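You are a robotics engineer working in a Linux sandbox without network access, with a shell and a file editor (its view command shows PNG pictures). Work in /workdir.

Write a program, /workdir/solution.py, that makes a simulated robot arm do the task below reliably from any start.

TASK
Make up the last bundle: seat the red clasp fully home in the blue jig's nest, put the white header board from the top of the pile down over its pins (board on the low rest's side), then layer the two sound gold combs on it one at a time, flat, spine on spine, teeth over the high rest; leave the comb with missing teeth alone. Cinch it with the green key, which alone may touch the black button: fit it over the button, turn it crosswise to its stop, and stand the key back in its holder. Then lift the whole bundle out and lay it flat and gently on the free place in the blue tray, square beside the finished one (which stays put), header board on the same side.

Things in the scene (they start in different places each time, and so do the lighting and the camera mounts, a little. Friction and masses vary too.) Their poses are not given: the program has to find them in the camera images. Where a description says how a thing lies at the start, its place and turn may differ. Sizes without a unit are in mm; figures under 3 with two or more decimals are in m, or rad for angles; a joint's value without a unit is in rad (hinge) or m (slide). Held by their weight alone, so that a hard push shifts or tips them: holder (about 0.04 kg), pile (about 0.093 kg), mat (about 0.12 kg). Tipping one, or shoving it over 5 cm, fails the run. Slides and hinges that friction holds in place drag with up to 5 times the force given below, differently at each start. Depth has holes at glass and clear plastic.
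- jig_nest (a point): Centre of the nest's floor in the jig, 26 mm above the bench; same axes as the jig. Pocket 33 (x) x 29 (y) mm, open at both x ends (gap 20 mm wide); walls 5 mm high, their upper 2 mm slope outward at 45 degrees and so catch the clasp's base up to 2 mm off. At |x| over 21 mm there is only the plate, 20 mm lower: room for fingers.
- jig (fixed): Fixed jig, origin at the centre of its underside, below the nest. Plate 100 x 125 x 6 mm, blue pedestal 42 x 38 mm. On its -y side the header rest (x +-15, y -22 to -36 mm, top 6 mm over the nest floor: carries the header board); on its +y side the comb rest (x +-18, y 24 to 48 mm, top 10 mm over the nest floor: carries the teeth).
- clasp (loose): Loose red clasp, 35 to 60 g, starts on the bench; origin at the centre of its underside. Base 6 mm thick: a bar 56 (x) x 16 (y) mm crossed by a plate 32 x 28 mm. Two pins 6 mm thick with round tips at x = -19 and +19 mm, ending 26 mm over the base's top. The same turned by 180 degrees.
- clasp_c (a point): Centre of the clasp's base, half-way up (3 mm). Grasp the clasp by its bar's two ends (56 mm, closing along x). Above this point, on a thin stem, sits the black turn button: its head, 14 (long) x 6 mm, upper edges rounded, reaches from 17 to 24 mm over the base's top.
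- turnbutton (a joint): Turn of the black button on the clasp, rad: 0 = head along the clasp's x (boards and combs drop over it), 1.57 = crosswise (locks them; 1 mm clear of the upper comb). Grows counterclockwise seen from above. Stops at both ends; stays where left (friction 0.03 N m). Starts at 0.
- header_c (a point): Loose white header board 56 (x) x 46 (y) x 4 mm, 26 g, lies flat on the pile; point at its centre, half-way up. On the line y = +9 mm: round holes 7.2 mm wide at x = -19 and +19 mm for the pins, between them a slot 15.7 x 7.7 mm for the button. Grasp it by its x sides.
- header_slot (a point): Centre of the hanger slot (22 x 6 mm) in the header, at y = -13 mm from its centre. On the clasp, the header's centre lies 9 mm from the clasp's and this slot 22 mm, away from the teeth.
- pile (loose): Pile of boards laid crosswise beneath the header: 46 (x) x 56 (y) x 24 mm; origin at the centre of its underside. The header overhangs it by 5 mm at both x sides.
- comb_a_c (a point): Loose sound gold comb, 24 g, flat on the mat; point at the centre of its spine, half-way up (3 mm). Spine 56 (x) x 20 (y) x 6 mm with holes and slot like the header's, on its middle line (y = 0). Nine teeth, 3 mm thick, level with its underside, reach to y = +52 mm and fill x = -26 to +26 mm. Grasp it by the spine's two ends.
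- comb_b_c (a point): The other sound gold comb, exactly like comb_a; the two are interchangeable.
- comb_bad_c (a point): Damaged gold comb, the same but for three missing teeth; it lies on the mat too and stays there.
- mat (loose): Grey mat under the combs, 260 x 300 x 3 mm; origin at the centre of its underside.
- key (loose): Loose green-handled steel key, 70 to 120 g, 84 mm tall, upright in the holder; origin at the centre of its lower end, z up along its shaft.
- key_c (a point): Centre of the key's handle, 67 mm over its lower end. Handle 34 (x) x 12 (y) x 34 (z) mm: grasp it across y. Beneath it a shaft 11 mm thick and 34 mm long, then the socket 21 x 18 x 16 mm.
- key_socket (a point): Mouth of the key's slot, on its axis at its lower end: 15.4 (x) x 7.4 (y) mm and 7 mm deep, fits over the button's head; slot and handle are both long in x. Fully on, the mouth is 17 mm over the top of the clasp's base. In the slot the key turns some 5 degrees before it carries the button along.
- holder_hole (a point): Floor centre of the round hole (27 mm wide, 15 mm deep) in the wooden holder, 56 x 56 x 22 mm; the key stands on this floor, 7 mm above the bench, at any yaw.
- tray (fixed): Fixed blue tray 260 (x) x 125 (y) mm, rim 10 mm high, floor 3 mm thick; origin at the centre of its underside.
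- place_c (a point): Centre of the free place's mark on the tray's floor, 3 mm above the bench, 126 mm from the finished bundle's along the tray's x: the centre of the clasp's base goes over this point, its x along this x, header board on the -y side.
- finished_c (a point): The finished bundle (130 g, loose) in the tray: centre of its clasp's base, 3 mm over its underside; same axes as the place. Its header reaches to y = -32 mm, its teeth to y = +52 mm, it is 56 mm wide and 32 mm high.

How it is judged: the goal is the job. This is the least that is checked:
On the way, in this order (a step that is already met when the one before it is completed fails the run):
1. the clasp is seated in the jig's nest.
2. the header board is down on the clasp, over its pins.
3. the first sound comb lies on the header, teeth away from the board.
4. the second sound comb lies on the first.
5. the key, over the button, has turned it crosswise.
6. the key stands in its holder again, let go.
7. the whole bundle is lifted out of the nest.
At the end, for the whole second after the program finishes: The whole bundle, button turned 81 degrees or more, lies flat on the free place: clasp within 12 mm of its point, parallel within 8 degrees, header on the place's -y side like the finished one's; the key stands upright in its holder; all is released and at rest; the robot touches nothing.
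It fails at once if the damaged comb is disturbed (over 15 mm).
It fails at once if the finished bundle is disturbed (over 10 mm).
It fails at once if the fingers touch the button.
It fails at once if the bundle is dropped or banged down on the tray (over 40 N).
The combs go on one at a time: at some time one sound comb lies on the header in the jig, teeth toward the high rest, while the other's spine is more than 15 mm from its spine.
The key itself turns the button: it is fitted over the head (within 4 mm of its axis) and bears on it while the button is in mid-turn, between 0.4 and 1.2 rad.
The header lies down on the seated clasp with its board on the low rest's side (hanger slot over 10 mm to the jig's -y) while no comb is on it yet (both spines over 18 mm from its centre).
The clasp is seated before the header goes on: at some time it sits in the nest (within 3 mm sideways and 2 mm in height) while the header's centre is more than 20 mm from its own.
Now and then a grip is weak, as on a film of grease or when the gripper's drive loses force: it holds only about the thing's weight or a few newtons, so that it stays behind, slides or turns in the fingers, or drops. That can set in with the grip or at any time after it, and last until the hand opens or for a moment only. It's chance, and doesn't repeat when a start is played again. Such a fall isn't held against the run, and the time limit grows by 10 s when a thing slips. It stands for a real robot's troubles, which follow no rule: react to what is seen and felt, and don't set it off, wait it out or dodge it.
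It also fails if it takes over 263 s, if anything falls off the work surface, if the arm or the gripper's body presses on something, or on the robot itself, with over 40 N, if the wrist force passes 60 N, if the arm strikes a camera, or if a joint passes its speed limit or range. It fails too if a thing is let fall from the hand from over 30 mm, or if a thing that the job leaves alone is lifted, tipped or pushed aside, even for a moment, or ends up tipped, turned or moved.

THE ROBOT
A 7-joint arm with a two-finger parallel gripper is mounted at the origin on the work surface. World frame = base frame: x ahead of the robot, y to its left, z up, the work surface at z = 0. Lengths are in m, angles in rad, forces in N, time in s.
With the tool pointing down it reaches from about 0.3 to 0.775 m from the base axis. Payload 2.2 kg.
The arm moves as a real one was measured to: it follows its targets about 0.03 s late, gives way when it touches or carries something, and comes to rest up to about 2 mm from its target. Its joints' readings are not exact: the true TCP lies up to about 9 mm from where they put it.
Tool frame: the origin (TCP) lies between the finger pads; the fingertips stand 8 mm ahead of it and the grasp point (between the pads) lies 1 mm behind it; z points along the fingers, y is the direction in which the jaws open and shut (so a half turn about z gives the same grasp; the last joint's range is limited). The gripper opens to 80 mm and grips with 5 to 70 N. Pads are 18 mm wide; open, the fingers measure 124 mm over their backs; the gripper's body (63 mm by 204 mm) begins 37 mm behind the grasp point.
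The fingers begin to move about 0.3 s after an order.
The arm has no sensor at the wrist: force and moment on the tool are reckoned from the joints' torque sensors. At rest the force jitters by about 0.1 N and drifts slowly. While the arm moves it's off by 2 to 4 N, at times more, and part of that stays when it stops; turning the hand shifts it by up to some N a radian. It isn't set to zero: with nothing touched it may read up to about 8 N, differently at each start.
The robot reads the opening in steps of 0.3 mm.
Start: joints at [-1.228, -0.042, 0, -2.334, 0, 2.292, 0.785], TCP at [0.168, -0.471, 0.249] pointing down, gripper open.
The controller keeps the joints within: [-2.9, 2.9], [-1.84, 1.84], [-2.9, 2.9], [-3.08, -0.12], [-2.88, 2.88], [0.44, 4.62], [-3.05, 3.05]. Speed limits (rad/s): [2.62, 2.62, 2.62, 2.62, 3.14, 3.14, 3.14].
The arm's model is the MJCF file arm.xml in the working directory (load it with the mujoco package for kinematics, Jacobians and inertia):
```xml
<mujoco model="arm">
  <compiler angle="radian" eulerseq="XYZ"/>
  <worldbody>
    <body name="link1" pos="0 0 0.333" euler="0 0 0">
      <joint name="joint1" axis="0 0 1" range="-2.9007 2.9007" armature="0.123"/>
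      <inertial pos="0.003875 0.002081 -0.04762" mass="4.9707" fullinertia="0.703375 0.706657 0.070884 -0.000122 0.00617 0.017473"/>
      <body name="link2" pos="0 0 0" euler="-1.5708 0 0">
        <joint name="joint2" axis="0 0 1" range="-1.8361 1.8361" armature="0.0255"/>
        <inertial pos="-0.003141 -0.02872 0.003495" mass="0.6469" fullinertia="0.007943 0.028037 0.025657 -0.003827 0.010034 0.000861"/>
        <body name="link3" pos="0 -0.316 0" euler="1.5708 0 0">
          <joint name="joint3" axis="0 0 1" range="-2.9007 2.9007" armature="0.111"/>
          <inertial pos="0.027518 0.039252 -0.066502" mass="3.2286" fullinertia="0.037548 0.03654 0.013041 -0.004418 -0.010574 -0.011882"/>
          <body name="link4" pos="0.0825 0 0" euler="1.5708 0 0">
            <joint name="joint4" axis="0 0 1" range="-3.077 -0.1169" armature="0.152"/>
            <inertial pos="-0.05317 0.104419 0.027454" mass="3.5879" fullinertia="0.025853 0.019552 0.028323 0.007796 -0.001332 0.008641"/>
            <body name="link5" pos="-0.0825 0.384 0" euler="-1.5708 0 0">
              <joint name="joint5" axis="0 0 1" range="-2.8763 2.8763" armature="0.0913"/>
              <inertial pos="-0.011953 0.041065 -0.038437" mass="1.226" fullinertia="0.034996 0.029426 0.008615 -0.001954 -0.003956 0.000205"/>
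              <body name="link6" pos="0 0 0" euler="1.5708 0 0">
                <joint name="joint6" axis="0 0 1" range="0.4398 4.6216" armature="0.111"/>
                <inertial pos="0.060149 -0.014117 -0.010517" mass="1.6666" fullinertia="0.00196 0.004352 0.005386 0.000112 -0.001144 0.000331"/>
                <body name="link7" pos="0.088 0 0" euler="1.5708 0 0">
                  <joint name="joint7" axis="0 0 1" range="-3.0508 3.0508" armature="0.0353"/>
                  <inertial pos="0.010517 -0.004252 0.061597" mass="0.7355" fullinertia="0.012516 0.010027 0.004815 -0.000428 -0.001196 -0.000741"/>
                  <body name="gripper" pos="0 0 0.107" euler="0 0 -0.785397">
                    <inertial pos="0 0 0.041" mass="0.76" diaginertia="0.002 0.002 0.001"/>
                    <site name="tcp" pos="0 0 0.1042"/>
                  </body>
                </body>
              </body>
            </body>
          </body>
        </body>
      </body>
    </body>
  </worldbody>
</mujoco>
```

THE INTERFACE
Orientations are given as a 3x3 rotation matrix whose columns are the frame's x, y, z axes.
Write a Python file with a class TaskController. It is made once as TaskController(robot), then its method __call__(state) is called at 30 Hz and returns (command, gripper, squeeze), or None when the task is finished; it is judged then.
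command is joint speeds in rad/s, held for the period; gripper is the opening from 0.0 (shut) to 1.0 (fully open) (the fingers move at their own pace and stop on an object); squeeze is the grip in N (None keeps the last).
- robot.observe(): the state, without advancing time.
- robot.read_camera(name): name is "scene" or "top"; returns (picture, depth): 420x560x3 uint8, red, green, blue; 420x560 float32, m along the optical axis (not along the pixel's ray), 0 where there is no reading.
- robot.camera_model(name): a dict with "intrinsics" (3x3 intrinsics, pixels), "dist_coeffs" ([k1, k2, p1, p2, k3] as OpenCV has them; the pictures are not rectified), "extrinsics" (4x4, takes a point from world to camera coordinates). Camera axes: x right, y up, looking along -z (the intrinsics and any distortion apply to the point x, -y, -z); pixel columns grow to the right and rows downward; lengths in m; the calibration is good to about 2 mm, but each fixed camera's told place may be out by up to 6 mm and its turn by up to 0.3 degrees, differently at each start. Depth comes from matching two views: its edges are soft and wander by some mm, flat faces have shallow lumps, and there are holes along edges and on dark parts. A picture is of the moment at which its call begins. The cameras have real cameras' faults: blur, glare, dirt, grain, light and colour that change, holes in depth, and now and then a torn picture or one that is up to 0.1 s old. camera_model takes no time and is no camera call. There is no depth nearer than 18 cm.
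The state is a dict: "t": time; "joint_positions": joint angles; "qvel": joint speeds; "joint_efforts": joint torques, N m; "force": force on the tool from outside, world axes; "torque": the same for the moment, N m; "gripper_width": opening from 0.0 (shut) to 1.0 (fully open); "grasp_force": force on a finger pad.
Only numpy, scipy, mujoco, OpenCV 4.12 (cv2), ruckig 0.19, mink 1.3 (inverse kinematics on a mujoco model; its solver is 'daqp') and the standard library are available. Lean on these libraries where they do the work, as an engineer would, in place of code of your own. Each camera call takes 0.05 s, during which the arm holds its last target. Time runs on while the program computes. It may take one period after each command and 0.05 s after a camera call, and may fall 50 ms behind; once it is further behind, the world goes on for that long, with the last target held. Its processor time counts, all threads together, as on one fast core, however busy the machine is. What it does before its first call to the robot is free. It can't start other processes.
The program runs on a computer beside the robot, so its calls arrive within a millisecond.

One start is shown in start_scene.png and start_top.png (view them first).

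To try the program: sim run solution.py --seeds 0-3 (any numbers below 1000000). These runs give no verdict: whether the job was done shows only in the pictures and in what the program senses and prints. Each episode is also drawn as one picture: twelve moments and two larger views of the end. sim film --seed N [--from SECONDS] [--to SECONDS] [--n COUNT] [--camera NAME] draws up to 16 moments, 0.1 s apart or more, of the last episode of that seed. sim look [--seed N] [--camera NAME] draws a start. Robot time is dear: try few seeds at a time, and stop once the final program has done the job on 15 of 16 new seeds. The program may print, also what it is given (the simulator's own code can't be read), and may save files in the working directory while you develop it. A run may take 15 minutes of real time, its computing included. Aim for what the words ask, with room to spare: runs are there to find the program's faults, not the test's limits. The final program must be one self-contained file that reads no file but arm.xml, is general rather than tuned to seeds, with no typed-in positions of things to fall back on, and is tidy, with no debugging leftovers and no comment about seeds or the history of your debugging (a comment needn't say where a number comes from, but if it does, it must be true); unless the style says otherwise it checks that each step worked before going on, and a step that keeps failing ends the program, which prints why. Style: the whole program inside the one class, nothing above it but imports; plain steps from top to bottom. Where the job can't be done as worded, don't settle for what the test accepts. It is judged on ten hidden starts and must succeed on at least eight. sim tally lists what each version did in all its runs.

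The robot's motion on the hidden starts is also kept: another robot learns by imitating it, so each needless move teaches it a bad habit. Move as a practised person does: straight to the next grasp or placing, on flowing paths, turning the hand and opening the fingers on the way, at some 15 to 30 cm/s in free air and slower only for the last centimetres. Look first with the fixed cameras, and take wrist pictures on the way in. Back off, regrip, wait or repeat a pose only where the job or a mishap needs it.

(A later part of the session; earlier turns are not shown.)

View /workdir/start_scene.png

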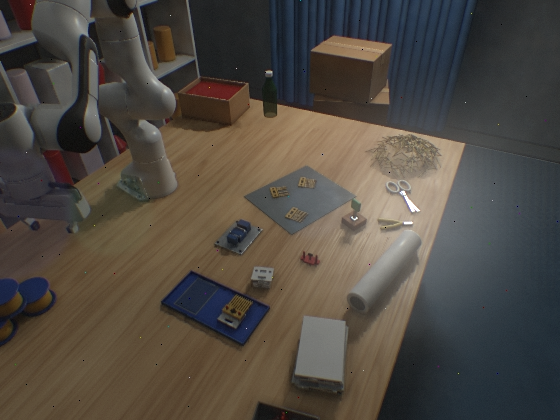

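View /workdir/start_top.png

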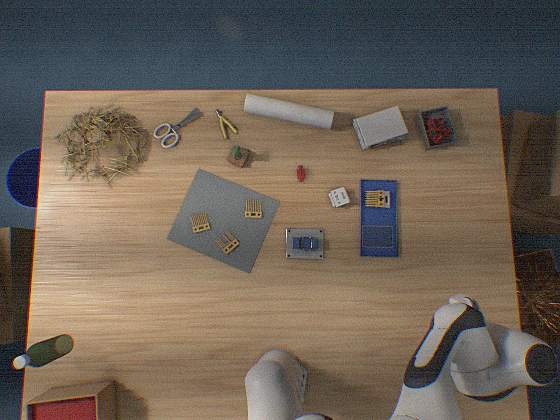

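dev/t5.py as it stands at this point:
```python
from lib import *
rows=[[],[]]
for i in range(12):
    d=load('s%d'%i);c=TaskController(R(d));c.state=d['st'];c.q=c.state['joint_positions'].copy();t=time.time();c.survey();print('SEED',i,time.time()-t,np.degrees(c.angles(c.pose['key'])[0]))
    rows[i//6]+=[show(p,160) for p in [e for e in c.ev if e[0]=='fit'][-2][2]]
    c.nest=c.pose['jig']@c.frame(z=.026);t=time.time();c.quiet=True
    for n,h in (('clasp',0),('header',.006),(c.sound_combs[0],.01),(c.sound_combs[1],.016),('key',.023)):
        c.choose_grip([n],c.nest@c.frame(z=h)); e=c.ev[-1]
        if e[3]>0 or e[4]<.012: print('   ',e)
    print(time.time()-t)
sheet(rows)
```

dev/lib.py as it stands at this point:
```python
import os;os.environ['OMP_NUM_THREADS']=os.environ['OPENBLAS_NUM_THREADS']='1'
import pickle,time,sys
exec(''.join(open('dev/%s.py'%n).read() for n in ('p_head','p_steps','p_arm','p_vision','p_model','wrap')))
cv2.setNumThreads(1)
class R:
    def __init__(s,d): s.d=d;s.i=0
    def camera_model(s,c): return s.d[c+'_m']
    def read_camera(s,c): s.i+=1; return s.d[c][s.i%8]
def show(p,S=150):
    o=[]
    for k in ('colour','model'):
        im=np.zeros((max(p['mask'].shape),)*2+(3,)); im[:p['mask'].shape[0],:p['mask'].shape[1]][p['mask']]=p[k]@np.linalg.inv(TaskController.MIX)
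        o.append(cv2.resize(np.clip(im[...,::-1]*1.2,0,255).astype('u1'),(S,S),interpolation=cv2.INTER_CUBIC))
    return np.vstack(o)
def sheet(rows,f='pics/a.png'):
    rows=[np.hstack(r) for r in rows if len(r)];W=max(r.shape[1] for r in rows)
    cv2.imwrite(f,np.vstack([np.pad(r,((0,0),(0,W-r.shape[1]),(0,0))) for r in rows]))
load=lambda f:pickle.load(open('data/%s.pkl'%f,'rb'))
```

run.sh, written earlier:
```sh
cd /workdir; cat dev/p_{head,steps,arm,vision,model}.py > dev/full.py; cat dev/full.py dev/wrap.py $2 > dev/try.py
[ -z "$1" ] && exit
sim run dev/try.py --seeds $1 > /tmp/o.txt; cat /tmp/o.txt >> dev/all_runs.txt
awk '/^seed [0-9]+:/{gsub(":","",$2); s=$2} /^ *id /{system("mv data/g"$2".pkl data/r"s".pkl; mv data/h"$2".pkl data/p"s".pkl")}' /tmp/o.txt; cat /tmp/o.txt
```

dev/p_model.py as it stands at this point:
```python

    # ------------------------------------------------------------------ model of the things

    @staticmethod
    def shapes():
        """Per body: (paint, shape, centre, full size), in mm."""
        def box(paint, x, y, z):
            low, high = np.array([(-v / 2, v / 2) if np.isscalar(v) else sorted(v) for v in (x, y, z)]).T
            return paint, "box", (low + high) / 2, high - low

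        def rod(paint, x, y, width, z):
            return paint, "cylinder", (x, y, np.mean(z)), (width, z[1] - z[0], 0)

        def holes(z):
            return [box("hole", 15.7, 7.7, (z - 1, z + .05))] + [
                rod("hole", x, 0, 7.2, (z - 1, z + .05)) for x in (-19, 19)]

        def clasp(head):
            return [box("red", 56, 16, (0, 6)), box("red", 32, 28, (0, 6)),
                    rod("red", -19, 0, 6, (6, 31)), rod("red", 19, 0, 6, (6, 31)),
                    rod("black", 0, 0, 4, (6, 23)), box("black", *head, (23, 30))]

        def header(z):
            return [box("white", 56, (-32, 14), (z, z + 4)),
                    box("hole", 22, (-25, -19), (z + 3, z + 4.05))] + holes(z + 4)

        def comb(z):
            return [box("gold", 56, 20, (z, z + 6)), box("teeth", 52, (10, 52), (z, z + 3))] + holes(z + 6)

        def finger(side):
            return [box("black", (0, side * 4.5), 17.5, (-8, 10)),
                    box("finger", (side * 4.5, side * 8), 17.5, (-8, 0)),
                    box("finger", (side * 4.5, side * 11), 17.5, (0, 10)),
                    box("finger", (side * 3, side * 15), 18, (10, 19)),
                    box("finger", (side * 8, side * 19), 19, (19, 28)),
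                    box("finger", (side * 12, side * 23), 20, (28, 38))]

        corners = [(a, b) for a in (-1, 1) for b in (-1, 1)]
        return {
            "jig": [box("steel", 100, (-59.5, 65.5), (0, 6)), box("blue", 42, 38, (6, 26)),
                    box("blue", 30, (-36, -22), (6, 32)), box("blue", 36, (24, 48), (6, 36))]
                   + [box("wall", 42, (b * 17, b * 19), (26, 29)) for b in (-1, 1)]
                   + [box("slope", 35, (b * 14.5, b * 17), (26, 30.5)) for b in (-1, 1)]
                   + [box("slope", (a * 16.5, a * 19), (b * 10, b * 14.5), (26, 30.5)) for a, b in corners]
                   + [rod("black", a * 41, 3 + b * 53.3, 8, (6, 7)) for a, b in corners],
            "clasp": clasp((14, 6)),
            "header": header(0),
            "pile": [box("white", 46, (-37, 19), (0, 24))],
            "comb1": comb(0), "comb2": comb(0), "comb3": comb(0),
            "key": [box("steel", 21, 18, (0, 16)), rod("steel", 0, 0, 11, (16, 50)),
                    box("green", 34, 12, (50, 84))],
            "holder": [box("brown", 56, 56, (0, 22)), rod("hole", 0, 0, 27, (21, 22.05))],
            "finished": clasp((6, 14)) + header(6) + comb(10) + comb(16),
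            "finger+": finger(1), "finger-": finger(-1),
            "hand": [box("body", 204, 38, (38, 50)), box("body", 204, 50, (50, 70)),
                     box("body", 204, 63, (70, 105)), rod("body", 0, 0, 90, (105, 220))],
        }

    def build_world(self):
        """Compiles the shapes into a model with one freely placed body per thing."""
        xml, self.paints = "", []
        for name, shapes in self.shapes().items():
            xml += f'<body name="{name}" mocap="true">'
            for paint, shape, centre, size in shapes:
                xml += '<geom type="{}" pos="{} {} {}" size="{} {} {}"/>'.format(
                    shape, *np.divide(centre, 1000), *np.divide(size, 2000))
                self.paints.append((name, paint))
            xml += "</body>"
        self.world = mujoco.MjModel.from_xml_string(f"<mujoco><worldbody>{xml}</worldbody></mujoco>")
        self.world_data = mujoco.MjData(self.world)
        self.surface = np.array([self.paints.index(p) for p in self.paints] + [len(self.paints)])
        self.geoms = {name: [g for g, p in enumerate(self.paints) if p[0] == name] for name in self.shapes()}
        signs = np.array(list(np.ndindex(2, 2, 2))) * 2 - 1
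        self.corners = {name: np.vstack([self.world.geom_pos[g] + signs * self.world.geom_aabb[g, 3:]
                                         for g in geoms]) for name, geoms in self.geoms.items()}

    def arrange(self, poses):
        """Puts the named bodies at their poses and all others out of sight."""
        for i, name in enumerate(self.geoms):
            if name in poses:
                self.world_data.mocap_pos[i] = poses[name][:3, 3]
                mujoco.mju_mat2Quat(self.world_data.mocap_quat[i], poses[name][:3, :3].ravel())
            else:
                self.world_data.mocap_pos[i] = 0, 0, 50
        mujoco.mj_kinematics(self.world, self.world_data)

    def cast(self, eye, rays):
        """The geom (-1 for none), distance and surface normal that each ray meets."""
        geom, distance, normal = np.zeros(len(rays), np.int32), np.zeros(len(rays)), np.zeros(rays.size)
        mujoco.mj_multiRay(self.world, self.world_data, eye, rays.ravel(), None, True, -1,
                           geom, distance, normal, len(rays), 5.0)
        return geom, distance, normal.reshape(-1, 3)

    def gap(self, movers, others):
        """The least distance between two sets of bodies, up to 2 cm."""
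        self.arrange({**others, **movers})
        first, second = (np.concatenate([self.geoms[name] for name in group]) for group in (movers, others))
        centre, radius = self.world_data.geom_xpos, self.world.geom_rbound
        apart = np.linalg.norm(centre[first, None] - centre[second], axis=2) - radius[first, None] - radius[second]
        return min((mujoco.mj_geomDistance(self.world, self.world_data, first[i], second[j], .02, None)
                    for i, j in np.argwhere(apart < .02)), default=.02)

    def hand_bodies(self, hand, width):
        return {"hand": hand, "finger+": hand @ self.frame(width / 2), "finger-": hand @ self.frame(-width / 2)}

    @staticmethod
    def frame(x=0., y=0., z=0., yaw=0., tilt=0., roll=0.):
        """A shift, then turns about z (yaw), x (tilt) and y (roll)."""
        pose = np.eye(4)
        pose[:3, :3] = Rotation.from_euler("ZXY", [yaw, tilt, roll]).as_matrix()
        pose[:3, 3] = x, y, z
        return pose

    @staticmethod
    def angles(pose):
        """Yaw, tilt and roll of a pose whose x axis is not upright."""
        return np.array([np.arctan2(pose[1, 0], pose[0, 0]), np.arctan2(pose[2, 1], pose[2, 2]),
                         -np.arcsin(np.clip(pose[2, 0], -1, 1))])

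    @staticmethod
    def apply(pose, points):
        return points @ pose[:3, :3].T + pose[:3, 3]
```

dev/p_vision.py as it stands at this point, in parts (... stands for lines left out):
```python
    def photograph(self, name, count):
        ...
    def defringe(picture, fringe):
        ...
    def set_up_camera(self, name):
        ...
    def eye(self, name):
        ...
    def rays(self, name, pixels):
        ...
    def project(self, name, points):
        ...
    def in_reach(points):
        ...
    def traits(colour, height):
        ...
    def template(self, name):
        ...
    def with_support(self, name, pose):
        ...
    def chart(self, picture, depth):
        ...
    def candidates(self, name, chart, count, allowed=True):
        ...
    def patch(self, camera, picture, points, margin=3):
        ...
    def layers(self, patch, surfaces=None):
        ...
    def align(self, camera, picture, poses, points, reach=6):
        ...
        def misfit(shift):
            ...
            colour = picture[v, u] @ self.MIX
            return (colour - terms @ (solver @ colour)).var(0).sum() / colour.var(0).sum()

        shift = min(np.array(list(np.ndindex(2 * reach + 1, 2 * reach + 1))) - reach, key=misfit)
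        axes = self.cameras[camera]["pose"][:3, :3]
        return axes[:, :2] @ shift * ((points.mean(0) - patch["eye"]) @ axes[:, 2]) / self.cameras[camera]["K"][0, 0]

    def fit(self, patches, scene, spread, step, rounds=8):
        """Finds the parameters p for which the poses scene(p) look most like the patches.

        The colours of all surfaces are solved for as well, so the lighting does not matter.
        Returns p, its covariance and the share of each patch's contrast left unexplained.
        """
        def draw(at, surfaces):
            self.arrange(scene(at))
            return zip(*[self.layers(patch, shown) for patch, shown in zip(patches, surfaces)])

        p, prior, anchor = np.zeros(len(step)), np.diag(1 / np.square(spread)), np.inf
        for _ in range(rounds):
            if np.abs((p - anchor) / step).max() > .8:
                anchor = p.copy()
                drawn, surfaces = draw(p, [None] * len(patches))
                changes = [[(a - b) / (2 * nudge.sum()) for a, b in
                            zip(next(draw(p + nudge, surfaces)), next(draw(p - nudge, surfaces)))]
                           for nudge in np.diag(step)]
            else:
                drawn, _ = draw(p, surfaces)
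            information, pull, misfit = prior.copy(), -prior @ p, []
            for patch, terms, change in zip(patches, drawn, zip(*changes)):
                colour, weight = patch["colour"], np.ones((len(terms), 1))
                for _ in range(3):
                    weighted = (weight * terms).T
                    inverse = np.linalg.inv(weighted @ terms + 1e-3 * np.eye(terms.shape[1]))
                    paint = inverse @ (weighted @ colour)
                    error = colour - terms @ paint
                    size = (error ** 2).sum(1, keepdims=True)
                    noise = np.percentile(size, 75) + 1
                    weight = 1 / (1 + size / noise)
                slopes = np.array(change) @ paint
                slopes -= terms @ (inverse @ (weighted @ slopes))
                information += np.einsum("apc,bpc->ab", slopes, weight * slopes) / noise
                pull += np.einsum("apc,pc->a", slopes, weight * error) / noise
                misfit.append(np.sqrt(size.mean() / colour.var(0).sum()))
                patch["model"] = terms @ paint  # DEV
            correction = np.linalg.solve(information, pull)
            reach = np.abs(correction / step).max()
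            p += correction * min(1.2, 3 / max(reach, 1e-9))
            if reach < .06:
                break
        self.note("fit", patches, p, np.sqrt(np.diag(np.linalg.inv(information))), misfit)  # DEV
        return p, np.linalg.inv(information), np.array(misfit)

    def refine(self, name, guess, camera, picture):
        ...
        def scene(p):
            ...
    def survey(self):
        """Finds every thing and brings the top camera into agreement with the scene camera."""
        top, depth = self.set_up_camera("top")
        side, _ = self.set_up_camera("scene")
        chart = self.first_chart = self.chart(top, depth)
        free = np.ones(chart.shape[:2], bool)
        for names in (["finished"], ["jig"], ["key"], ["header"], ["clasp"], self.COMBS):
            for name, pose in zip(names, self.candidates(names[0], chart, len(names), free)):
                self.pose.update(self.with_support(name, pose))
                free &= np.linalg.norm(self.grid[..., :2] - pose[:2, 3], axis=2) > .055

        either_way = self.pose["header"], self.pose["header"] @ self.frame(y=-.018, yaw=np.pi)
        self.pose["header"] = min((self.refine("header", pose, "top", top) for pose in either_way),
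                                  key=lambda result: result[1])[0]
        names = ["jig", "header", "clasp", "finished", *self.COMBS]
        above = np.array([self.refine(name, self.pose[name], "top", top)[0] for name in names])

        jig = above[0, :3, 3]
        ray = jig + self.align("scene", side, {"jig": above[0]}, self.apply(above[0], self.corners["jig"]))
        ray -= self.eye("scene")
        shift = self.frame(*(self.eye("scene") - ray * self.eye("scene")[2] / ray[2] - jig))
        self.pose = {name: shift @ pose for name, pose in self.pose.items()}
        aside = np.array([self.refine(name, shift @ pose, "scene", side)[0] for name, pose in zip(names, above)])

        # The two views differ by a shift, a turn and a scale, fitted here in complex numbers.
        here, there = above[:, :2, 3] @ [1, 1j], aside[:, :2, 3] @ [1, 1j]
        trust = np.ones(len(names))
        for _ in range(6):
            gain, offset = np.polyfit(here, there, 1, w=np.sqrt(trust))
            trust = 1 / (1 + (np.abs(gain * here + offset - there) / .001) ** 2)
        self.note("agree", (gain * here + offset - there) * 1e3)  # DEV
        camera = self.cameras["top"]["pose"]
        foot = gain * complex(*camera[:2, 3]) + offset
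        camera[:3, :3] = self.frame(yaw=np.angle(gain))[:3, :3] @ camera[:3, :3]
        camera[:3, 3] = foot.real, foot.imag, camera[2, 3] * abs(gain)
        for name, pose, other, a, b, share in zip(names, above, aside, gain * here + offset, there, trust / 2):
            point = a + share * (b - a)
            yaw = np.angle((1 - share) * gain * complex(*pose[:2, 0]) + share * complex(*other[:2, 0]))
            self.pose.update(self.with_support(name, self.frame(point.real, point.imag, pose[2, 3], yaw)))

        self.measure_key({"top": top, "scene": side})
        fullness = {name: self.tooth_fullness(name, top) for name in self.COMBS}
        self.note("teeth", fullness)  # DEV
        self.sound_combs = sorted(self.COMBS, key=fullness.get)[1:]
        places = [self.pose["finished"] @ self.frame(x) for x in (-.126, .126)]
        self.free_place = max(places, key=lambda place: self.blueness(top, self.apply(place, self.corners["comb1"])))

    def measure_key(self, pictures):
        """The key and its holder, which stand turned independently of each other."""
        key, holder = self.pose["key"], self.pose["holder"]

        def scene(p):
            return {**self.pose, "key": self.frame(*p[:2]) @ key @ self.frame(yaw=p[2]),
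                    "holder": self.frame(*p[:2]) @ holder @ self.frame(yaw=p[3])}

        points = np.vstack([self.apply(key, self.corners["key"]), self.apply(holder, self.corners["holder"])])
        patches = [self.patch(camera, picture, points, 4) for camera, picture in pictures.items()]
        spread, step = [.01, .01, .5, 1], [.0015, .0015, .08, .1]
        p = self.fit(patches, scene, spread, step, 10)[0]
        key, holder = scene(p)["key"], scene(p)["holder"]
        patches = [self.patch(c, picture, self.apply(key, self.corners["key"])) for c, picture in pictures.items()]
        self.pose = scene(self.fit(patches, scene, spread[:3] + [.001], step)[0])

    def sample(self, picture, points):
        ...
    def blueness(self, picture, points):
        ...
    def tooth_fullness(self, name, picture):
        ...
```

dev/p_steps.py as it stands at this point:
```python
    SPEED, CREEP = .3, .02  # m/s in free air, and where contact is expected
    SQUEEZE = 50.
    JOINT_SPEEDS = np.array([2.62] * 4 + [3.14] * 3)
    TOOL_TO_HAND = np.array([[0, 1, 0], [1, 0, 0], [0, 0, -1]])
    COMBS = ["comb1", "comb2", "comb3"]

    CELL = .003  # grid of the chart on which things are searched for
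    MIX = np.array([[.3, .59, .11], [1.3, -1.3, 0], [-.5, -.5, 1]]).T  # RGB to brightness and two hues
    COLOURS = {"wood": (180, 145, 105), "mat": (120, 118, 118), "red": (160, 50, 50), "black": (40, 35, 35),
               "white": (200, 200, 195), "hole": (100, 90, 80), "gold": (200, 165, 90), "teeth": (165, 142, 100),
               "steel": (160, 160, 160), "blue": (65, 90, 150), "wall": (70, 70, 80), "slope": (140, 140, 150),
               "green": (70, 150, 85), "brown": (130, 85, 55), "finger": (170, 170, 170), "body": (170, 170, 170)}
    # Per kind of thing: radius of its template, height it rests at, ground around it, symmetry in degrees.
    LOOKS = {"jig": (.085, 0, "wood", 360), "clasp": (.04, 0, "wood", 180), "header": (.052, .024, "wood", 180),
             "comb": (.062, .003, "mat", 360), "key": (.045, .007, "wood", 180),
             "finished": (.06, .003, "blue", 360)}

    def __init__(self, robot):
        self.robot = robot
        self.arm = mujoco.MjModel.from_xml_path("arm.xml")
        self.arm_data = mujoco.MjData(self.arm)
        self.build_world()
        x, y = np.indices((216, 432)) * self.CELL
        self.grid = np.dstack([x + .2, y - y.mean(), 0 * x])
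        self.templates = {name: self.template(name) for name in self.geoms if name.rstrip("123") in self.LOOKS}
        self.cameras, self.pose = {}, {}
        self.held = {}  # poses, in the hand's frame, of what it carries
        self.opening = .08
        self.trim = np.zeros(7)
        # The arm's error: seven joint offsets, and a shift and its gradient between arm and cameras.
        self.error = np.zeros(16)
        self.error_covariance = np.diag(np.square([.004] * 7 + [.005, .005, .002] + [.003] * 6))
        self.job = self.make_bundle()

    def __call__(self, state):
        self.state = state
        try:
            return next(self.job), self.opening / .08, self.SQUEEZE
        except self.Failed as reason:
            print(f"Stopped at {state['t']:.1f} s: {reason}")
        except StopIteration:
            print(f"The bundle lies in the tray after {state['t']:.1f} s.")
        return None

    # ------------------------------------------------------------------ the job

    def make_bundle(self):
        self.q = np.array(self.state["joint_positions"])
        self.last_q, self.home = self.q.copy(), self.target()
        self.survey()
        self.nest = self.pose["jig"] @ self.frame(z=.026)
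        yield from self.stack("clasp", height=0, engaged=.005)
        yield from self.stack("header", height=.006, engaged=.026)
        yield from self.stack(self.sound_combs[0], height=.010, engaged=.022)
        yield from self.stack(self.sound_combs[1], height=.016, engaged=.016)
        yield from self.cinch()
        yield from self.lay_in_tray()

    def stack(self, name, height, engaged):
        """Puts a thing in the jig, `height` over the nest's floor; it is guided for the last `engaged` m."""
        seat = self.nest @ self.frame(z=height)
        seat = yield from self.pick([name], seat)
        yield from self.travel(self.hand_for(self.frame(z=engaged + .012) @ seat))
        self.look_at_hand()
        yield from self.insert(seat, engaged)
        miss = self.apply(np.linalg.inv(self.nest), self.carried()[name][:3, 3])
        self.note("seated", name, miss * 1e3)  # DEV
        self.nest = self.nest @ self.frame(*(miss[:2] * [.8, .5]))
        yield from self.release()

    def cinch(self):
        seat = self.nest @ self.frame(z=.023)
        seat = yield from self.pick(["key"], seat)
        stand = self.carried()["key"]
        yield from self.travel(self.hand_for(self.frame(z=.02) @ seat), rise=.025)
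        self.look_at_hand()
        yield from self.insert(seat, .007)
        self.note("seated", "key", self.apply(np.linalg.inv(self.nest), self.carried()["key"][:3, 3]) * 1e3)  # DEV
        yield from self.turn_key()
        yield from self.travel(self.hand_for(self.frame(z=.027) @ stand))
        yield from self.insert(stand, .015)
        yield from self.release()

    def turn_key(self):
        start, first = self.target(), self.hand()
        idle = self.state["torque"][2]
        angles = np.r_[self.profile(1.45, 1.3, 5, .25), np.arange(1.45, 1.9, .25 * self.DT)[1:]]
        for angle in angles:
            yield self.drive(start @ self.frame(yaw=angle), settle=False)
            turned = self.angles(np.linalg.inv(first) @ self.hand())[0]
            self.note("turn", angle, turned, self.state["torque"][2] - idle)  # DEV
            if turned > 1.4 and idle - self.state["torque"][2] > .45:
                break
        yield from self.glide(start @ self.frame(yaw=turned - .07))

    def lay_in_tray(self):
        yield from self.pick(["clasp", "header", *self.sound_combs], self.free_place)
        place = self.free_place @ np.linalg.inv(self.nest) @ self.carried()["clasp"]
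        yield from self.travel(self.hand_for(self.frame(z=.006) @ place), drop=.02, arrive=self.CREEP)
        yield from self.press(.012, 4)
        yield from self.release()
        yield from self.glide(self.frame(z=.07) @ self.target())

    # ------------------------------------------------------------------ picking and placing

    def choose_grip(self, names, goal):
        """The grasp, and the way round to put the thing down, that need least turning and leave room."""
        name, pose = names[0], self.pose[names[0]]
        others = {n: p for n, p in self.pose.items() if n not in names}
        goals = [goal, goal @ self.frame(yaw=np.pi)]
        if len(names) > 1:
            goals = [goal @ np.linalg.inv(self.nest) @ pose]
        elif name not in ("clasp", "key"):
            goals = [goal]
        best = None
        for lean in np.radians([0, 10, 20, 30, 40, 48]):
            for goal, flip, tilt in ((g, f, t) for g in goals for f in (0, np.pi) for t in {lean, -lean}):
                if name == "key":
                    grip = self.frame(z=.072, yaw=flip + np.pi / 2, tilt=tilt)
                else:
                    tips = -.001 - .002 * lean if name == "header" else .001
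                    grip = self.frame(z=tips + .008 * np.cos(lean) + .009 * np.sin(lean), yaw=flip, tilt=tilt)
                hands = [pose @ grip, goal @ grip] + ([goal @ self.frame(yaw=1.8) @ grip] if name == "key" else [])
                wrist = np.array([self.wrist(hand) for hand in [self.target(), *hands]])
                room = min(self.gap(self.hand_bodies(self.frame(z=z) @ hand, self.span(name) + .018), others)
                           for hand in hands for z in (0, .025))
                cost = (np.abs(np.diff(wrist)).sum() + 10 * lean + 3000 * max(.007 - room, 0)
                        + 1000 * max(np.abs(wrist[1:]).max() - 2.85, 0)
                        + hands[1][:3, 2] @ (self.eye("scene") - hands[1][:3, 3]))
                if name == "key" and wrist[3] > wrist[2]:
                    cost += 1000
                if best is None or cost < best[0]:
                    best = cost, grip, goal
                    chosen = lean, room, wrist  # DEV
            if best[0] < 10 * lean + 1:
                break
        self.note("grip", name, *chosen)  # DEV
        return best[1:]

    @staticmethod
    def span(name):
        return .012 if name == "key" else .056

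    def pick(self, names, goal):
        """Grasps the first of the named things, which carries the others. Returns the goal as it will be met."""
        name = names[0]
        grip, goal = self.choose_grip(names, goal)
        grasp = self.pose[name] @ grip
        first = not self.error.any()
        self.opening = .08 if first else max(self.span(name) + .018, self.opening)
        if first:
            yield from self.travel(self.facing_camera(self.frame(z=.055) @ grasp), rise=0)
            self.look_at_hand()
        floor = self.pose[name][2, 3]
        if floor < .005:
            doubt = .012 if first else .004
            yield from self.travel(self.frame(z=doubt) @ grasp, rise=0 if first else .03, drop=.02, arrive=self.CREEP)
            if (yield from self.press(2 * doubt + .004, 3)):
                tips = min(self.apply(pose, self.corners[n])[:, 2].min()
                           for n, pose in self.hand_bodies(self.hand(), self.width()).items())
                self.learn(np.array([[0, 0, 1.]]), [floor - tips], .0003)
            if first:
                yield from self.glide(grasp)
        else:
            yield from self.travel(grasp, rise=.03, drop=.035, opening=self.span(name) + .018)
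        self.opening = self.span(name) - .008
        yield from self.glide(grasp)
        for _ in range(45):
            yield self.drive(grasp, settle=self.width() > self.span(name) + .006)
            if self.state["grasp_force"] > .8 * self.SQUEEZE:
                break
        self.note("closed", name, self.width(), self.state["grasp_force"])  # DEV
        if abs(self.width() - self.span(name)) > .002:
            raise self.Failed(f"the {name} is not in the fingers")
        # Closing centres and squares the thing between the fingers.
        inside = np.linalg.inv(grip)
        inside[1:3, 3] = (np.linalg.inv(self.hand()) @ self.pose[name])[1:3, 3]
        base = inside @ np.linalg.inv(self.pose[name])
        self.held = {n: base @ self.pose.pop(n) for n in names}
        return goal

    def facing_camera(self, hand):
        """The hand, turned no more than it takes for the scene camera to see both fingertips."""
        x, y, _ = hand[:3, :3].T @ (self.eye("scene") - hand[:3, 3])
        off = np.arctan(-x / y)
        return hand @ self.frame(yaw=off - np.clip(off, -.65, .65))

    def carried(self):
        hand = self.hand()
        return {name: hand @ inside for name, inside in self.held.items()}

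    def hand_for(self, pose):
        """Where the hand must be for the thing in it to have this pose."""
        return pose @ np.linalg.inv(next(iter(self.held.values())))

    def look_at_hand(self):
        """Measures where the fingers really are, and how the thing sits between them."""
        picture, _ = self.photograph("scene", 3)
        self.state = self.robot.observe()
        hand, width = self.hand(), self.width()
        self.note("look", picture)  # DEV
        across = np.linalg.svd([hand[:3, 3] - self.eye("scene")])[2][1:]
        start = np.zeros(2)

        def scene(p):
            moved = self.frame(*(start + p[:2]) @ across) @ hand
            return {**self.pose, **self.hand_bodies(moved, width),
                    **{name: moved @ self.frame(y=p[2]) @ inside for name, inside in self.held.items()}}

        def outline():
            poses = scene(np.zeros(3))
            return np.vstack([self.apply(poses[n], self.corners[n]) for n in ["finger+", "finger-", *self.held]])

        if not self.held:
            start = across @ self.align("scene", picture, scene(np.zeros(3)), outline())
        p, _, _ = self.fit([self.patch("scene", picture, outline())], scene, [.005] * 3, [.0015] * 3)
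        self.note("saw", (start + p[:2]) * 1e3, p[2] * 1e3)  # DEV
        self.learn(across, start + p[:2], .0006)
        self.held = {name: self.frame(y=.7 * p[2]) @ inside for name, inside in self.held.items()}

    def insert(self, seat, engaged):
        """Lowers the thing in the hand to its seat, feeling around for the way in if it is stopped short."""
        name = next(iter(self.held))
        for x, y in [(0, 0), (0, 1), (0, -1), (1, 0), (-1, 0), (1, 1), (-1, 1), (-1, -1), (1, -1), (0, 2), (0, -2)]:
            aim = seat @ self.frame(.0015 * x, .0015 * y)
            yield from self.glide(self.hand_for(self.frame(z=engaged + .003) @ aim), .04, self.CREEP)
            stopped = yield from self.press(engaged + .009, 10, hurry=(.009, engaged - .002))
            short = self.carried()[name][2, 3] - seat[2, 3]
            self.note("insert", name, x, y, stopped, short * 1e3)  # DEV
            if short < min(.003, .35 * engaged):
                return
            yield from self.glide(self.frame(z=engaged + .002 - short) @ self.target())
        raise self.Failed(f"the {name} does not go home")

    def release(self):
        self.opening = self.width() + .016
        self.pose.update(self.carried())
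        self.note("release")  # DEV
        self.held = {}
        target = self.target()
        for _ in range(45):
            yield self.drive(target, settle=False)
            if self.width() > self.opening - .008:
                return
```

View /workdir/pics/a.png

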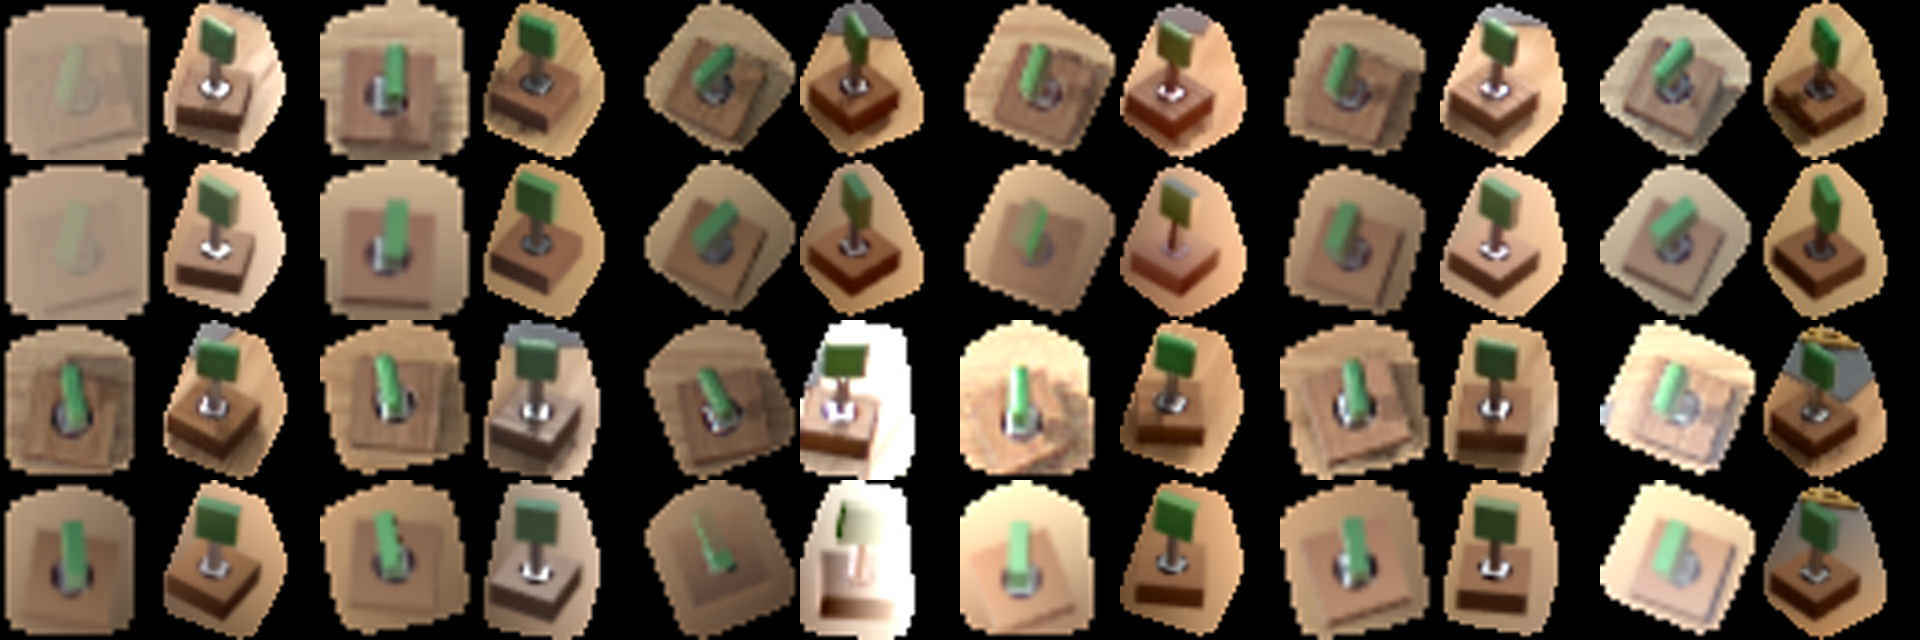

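```bash
cd /workdir; python - <<'E'
s=open('dev/p_model.py').read()
a=s.index("    def gap(");b=s.index("    def hand_bodies")
s=s[:a]+'''    def gap(self, movers, others):
        """The least room between two sets of bodies, up to 2 cm, by separating axes of their boxes."""
        self.arrange({**others, **movers})
        a, b = (np.concatenate([self.geoms[name] for name in group]) for group in (movers, others))
        centre, radius = self.world_data.geom_xpos, self.world.geom_rbound
        i, j = np.nonzero(np.linalg.norm(centre[a, None] - centre[b], axis=2) - radius[a, None] - radius[b] < .02)
        a, b = a[i], b[j]
        sides = self.world_data.geom_xmat.reshape(-1, 3, 3).transpose(0, 2, 1)
        halves = sides * self.world.geom_aabb[:, 3:, None]
        axes = np.hstack([sides[a], sides[b], np.cross(sides[a, :, None], sides[b, None]).reshape(-1, 9, 3)])
        axes /= np.linalg.norm(axes, axis=2, keepdims=True) + 1e-9
        apart = np.abs(np.einsum("nak,nk->na", axes, centre[a] - centre[b]))
        extent = np.abs(np.einsum("nak,nsk->nas", axes, np.hstack([halves[a], halves[b]]))).sum(2)
        return (apart - extent).max(1).min(initial=.02)

'''+s[b:]
open('dev/p_model.py','w').write(s)
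s=open('dev/p_vision.py').read()
s=s.replace('''        jig = above[0, :3, 3]
        ray = jig + self.align("scene", side, {"jig": above[0]}, self.apply(above[0], self.corners["jig"]))
        ray -= self.eye("scene")
        shift = self.frame(*(self.eye("scene") - ray * self.eye("scene")[2] / ray[2] - jig))
''','''        shift = self.level_shift("jig", above[0], "scene", side)
        shift = self.frame(*(self.refine("jig", shift @ above[0], "scene", side)[0] - above[0])[:2, 3])
''')
s=s.replace('''        key, holder = self.pose["key"], self.pose["holder"]

''','''        shift = self.level_shift("key", self.pose["key"], "top", pictures["top"])
        key, holder = shift @ self.pose["key"], shift @ self.pose["holder"]

''')
s=s.replace("    def fit(self",'''    def level_shift(self, name, pose, camera, picture):
        """The move along the bench that roughly lays a thing on its picture."""
        shift = self.align(camera, picture, {name: pose}, self.apply(pose, self.corners[name]), 5)
        ray = pose[:3, 3] - self.eye(camera)
        return self.frame(*(shift - ray * shift[2] / ray[2]))

    def fit(self''')
open('dev/p_vision.py','w').write(s)
E
sed -i 's/max(.007 - room/max(.006 - room/' dev/p_steps.py
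python dev/t5.py | grep -v teeth; python -m cProfile -s tottime dev/t5.py | grep -A14 tottime; bash dev/run.sh 3
```

```text
0.00 agree [-0.61+0.64j  0.12+0.05j -0.11-0.29j  0.32+0.03j -0.27-0.04j -0.07-0.55j  0.46+0.38j]
SEED 0 3.51698637008667 1.9246887001370687
0.27101659774780273
0.00 agree [-1.2 +0.57j  0.34-0.29j -0.32-0.4j   0.51+0.27j  0.2 +0.22j  0.01-0.41j -1.27+2.39j]
SEED 1 2.8923778533935547 -4.2333331747908405
    ('grip', 0.0, 'clasp', np.float64(0.0), np.float64(0.00807690179635289), array([0.79, 2.33, 2.23]))
    ('grip', 0.0, 'header', np.float64(0.6981317007977318), np.float64(0.008889847778122559), array([0.79, 2.33, 2.23]))
0.21120500564575195
0.00 agree [-0.27-0.08j  4.17+0.53j -0.73-0.53j  0.22+0.1j  -0.4 +0.78j  0.71-1.17j  0.2 +0.25j]
SEED 2 4.069281816482544 132.04577670683614
0.3205597400665283
0.00 agree [-0.38-0.06j  0.21+0.01j -0.4 -0.36j  0.32+0.23j  0.01+0.26j -0.23+0.13j  0.48-0.31j]
SEED 3 3.8376777172088623 161.9970383563855
0.21094202995300293
0.00 agree [-0.58+0.83j -0.49-0.11j -0.07+0.2j   0.53-0.24j -0.02-0.47j  0.27+0.12j  0.12-0.07j]
SEED 4 2.8606042861938477 161.92993629540308
0.24379372596740723
0.00 agree [-0.24+0.9j   0.59-0.82j -0.06+0.86j -0.21-0.26j  0.18-0.59j  0.21-0.28j -0.33+0.43j]
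SEED 5 2.9281418323516846 129.50115850316263
0.183197021484375
0.00 agree [ 0.27-0.31j -0.  -0.15j  0.06-0.16j -0.1 +0.24j -0.45+0.2j  -0.04-0.11j  0.25+0.34j]
SEED 6 2.617840528488159 7.079134883971719
0.18559598922729492
0.00 agree [-0.34-0.72j -0.04-0.04j  0.2 -0.11j  0.09+0.57j  0.31-0.29j -0.1 +0.21j -0.2 +0.23j]
SEED 7 3.349693775177002 11.838567582102867
    ('grip', 0.0, 'clasp', np.float64(0.0), np.float64(0.009993247380118184), array([0.79, 1.4 , 2.13]))
    ('grip', 0.0, 'header', np.float64(0.0), np.float64(0.009993247380118184), array([0.79, 2.2 , 2.13]))
    ('grip', 0.0, 'comb1', np.float64(0.0), np.float64(0.00999324738011817), array([ 0.79,  0.33, -1.01]))
    ('grip', 0.0, 'comb2', np.float64(0.0), np.float64(0.009999999989999994), array([ 0.79,  0.86, -1.01]))
0.20577692985534668
0.00 agree [-0.1 +0.21j -0.08-0.58j -0.39-0.13j  0.14+0.33j  0.63-0.15j  0.46+0.01j -1.63+0.56j]
SEED 8 3.4063668251037598 27.72442494635253
0.19153952598571777
0.00 agree [-0.37+1.28j  0.09+0.17j -0.52+0.05j  0.28-0.5j  -0.43-0.08j  0.39-0.34j  0.34+0.05j]
SEED 9 2.953582286834717 -3.9460102652881797
    ('grip', 0.0, 'clasp', np.float64(0.3490658503988659), np.float64(0.0056366186672607635), array([ 0.79,  0.07, -0.91]))
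    ('grip', 0.0, 'header', np.float64(0.3490658503988659), np.float64(0.006128051616652919), array([0.79, 1.83, 2.23]))
    ('grip', 0.0, 'comb2', np.float64(0.3490658503988659), np.float64(0.006128051616652919), array([ 0.79,  0.69, -0.91]))
    ('grip', 0.0, 'comb1', np.float64(0.3490658503988659), np.float64(0.007747191549091106), array([ 0.79, -0.66, -0.91]))
0.3746931552886963
0.00 agree [-0.48+0.33j -0.28-0.11j  0.65-0.59j  0.01+0.55j -0.2 +0.09j  0.27-0.j    0.21-0.38j]
SEED 10 2.6406798362731934 10.781149020192109
0.25486016273498535
0.00 agree [-0.46+0.79j  0.19-0.69j -0.54+0.23j  0.24-0.05j  0.03-0.06j  0.02+0.32j  0.32-0.41j]
SEED 11 2.9300081729888916 160.97856270949626
0.20206046104431152
   ncalls  tottime  percall  cumtime  percall filename:lineno(function)
     4114   10.245    0.002   10.245    0.002 {built-in method mujoco._functions.mj_multiRay}
     1716    3.475    0.002    3.475    0.002 {warpAffine}
    72486    3.243    0.000    3.243    0.000 {method 'reduce' of 'numpy.ufunc' objects}
     6768    3.218    0.000    3.218    0.000 {dft}
      144    2.601    0.018    2.601    0.018 {filter2D}
     4018    2.341    0.001   14.261    0.004 <string>:572(layers)
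      228    1.891    0.008   20.256    0.089 <string>:610(fit)
     1740    1.841    0.001    1.841    0.001 {split}
    20816    1.355    0.000    1.876    0.000 <string>:852(frame)
     6480    1.121    0.000    1.121    0.000 {mulSpectrums}
     1620    0.928    0.001    0.928    0.001 {idft}
     4546    0.825    0.000    0.825    0.000 {GaussianBlur}
     3312    0.743    0.000    2.820    0.001 <string>:834(gap)
     2904    0.620    0.000    1.499    0.001 <string>:595(misfit)
seed 3: ran (8.78 s, 1.2 s of it while the program computed)
  peaks (forces smoothed over 0.04 s; joint_speed as a share of its limit): {'wrist_N': 2.6, 'joint_speed': 0.4}
  printed:
    0.00 agree [-0.67+0.09j  0.12-0.j   -0.37-0.34j  0.36+0.19j -0.13+0.2j   0.23-0.12j  0.26-0.03j]
    0.00 teeth {'comb1': 0.9, 'comb2': 0.79, 'comb3': 0.14}
    0.00 grip clasp 0.0 0.016 [ 0.79  0.53 -0.63]
    4.12 saw [3.84 1.71] 0.0
    4.12 learn [3.84 1.71] [6.21 4.51]
    5.32 press 2.1121 3.1573 [-0.93 -0.17]
    5.55 learn [-7.29] [3.59]
    7.48 closed clasp 0.0479 0.0416
    Stopped at 7.5 s: the clasp is not in the fingers
    id 7861
seed 3 drawn, picture: /workdir/pics/film_14_3.png
1 run
```

```bash
cd /workdir; cat > dev/tr.py <<'E'
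from lib import *
np.set_printoptions(floatmode='fixed',sign=' ')
d=load('r'+sys.argv[1]);a,b=map(float,sys.argv[2:4]);k=int(sys.argv[4]) if len(sys.argv)>4 else 1
for st,H,T,o,h in [l for l in d['log'] if a<=l[0]['t']<=b][::k]:
    print('%.2f'%st['t'],H[:3,3]*1e3,(H-T)[:3,3]*1e3,'F',st['force'],'M',st['torque'],'w %.1f/%.0f g %.1f'%(st['gripper_width']*80,o*1e3,st['grasp_force']),np.degrees(Base.angles(H)))
E
python dev/tr.py 3 4.7 6.6 2; cat > dev/fits.py <<'E'
from lib import *
rows=[]
for s in sys.argv[1:]:
    L=[show(p,230) for e in load('r'+s)['ev'] if e[0]=='fit' and e[1]>0 for p in e[2]]
    rows+=[L[i:i+8] for i in range(0,len(L),8)]
sheet(rows)
E
python dev/fits.py 3
```

View /workdir/pics/a.png

```text
4.72 [ 652.69 -228.15   40.98] [ 1.05 -2.36 11.58] F [-0.29  0.67  2.61] M [-0.03 -0.05  0.08] w 80.1/80 g 0.0 [-94.70   0.48   0.05]
4.78 [ 653.47 -227.42   29.81] [ 1.84 -1.63  5.77] F [ 0.80 -1.29  1.87] M [-0.14 -0.10 -0.01] w 80.1/80 g 0.0 [-94.28   0.51   0.05]
4.85 [ 653.05 -225.58   22.01] [ 1.41  0.21  0.34] F [ 0.56  0.04 -0.75] M [-0.01 -0.04  0.01] w 80.1/80 g 0.0 [-94.15   0.26   0.11]
4.92 [ 653.04 -224.59   20.34] [ 1.40  1.21  0.01] F [-0.45 -0.70 -1.01] M [-0.01  0.08 -0.06] w 80.1/80 g 0.0 [-94.19   0.17   0.10]
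4.98 [ 653.84 -225.35   22.79] [ 2.21  0.45  3.79] F [-1.50  0.98 -2.02] M [ 0.10  0.19  0.01] w 80.1/80 g 0.0 [-94.23   0.33   0.00]
5.05 [ 653.10 -226.66   24.08] [ 1.47 -0.86  6.42] F [ 3.09  0.29  0.54] M [ 0.01 -0.12  0.05] w 80.1/80 g 0.0 [-94.30   0.16  -0.06]
5.12 [ 651.58 -226.96   22.16] [-0.05 -1.16  5.82] F [ 2.01  0.18  0.96] M [-0.01 -0.08  0.06] w 80.1/80 g 0.0 [-94.35  -0.12  -0.04]
5.18 [ 650.64 -226.40   19.12] [-0.99 -0.61  4.12] F [ 1.42  0.76 -1.32] M [ 0.08  0.00  0.04] w 80.1/80 g 0.0 [-94.34  -0.27   0.02]
5.25 [ 650.60 -226.05   16.89] [-1.04 -0.25  3.22] F [ 0.34  1.92  0.31] M [ 0.11 -0.02  0.10] w 80.1/80 g 0.0 [-94.32  -0.21   0.02]
5.32 [ 650.70 -225.97   15.78] [-0.92 -0.17  2.74] F [ 1.17  0.74  2.11] M [ 0.04 -0.13  0.05] w 80.1/80 g 0.0 [-94.31  -0.15   0.02]
5.38 [ 650.89 -226.02   15.29] [-0.41 -0.16  1.30] F [ 0.91 -0.27  1.25] M [-0.02 -0.06 -0.00] w 80.1/80 g 0.0 [-94.31  -0.14   0.01]
5.45 [ 651.24 -226.14   15.17] [ 0.42 -0.19 -0.26] F [ 1.42 -0.06  1.40] M [-0.03 -0.09  0.01] w 80.1/80 g 0.0 [-94.30  -0.06  -0.01]
5.52 [ 651.46 -226.22   15.29] [ 0.75 -0.25 -0.49] F [ 1.57  0.41  0.80] M [-0.00 -0.10  0.02] w 80.1/80 g 0.0 [-94.30  -0.00  -0.02]
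5.58 [ 648.26 -220.39    8.09] [ 0.64 -0.00 -0.48] F [ 1.63  0.44  0.75] M [ 0.00 -0.10  0.04] w 80.1/80 g 0.0 [-94.29   0.01  -0.03]
5.65 [ 648.30 -220.45    8.21] [-0.42  1.42 -0.47] F [ 2.17  0.54  0.13] M [ 0.01 -0.09  0.03] w 80.1/80 g 0.0 [-94.25   0.02  -0.03]
5.72 [ 648.50 -221.08    8.59] [-1.86  3.00 -0.28] F [ 2.56  1.74  0.32] M [ 0.14 -0.13  0.09] w 80.1/80 g 0.0 [-94.22   0.06  -0.08]
5.78 [ 649.51 -223.13    9.59] [-1.94  2.42  0.61] F [ 1.46  0.92 -0.09] M [ 0.08 -0.04  0.04] w 80.1/80 g 0.0 [-94.21   0.18  -0.19]
5.85 [ 650.82 -225.74   10.22] [-0.81  0.05  1.22] F [-0.07  0.75 -0.57] M [ 0.04  0.08  0.04] w 80.1/80 g 0.0 [-94.22   0.11  -0.19]
5.92 [ 651.45 -227.64    9.66] [-0.18 -1.85  0.66] F [-1.03  0.87 -1.92] M [ 0.05  0.21  0.05] w 80.1/48 g 0.0 [-94.24  -0.08  -0.15]
5.98 [ 651.62 -227.39    8.40] [-0.01 -1.60 -0.60] F [ 0.90  0.94  1.31] M [-0.01 -0.08  0.07] w 80.1/48 g 0.0 [-94.22  -0.15  -0.07]
6.05 [ 651.93 -225.61    7.80] [ 0.29  0.19 -1.20] F [-0.02  2.19  0.72] M [ 0.17 -0.01  0.08] w 80.1/48 g 0.0 [-94.12  -0.17   0.05]
6.12 [ 652.61 -224.81    8.25] [ 0.97  0.98 -0.75] F [ 0.16  2.51  0.39] M [ 0.20 -0.02  0.09] w 80.1/48 g 0.0 [-94.07  -0.07   0.09]
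6.18 [ 652.74 -225.32    8.99] [ 1.10  0.47 -0.01] F [ 1.35  1.54  1.02] M [ 0.09 -0.09  0.08] w 80.1/48 g 0.0 [-94.12   0.01   0.05]
6.25 [ 652.04 -225.96    9.38] [ 0.40 -0.16  0.38] F [ 1.16 -0.20  1.80] M [-0.03 -0.11  0.02] w 76.6/48 g 0.0 [-94.20  -0.02   0.03]
6.32 [ 651.38 -226.19    9.28] [-0.26 -0.40  0.28] F [ 2.03  0.43  1.27] M [ 0.00 -0.13  0.04] w 70.8/48 g 0.0 [-94.24  -0.03   0.02]
6.38 [ 651.20 -226.06    8.94] [-0.43 -0.26 -0.06] F [ 2.09  0.97  0.78] M [ 0.07 -0.13  0.06] w 64.4/48 g 0.0 [-94.23  -0.00   0.01]
6.45 [ 651.17 -225.99    8.83] [-0.46 -0.19 -0.17] F [ 1.32  0.74  1.51] M [ 0.04 -0.12  0.04] w 57.7/48 g 0.1 [-94.23   0.02   0.01]
6.52 [ 651.19 -226.01    8.85] [-0.45 -0.22 -0.15] F [ 1.27  0.86  1.69] M [ 0.05 -0.11  0.05] w 51.4/48 g 0.0 [-94.23   0.02   0.01]
6.58 [ 651.19 -226.00    8.84] [-0.45 -0.20 -0.16] F [ 1.51  1.31  1.84] M [ 0.07 -0.12  0.06] w 48.8/48 g 0.0 [-94.23   0.02   0.01]
```

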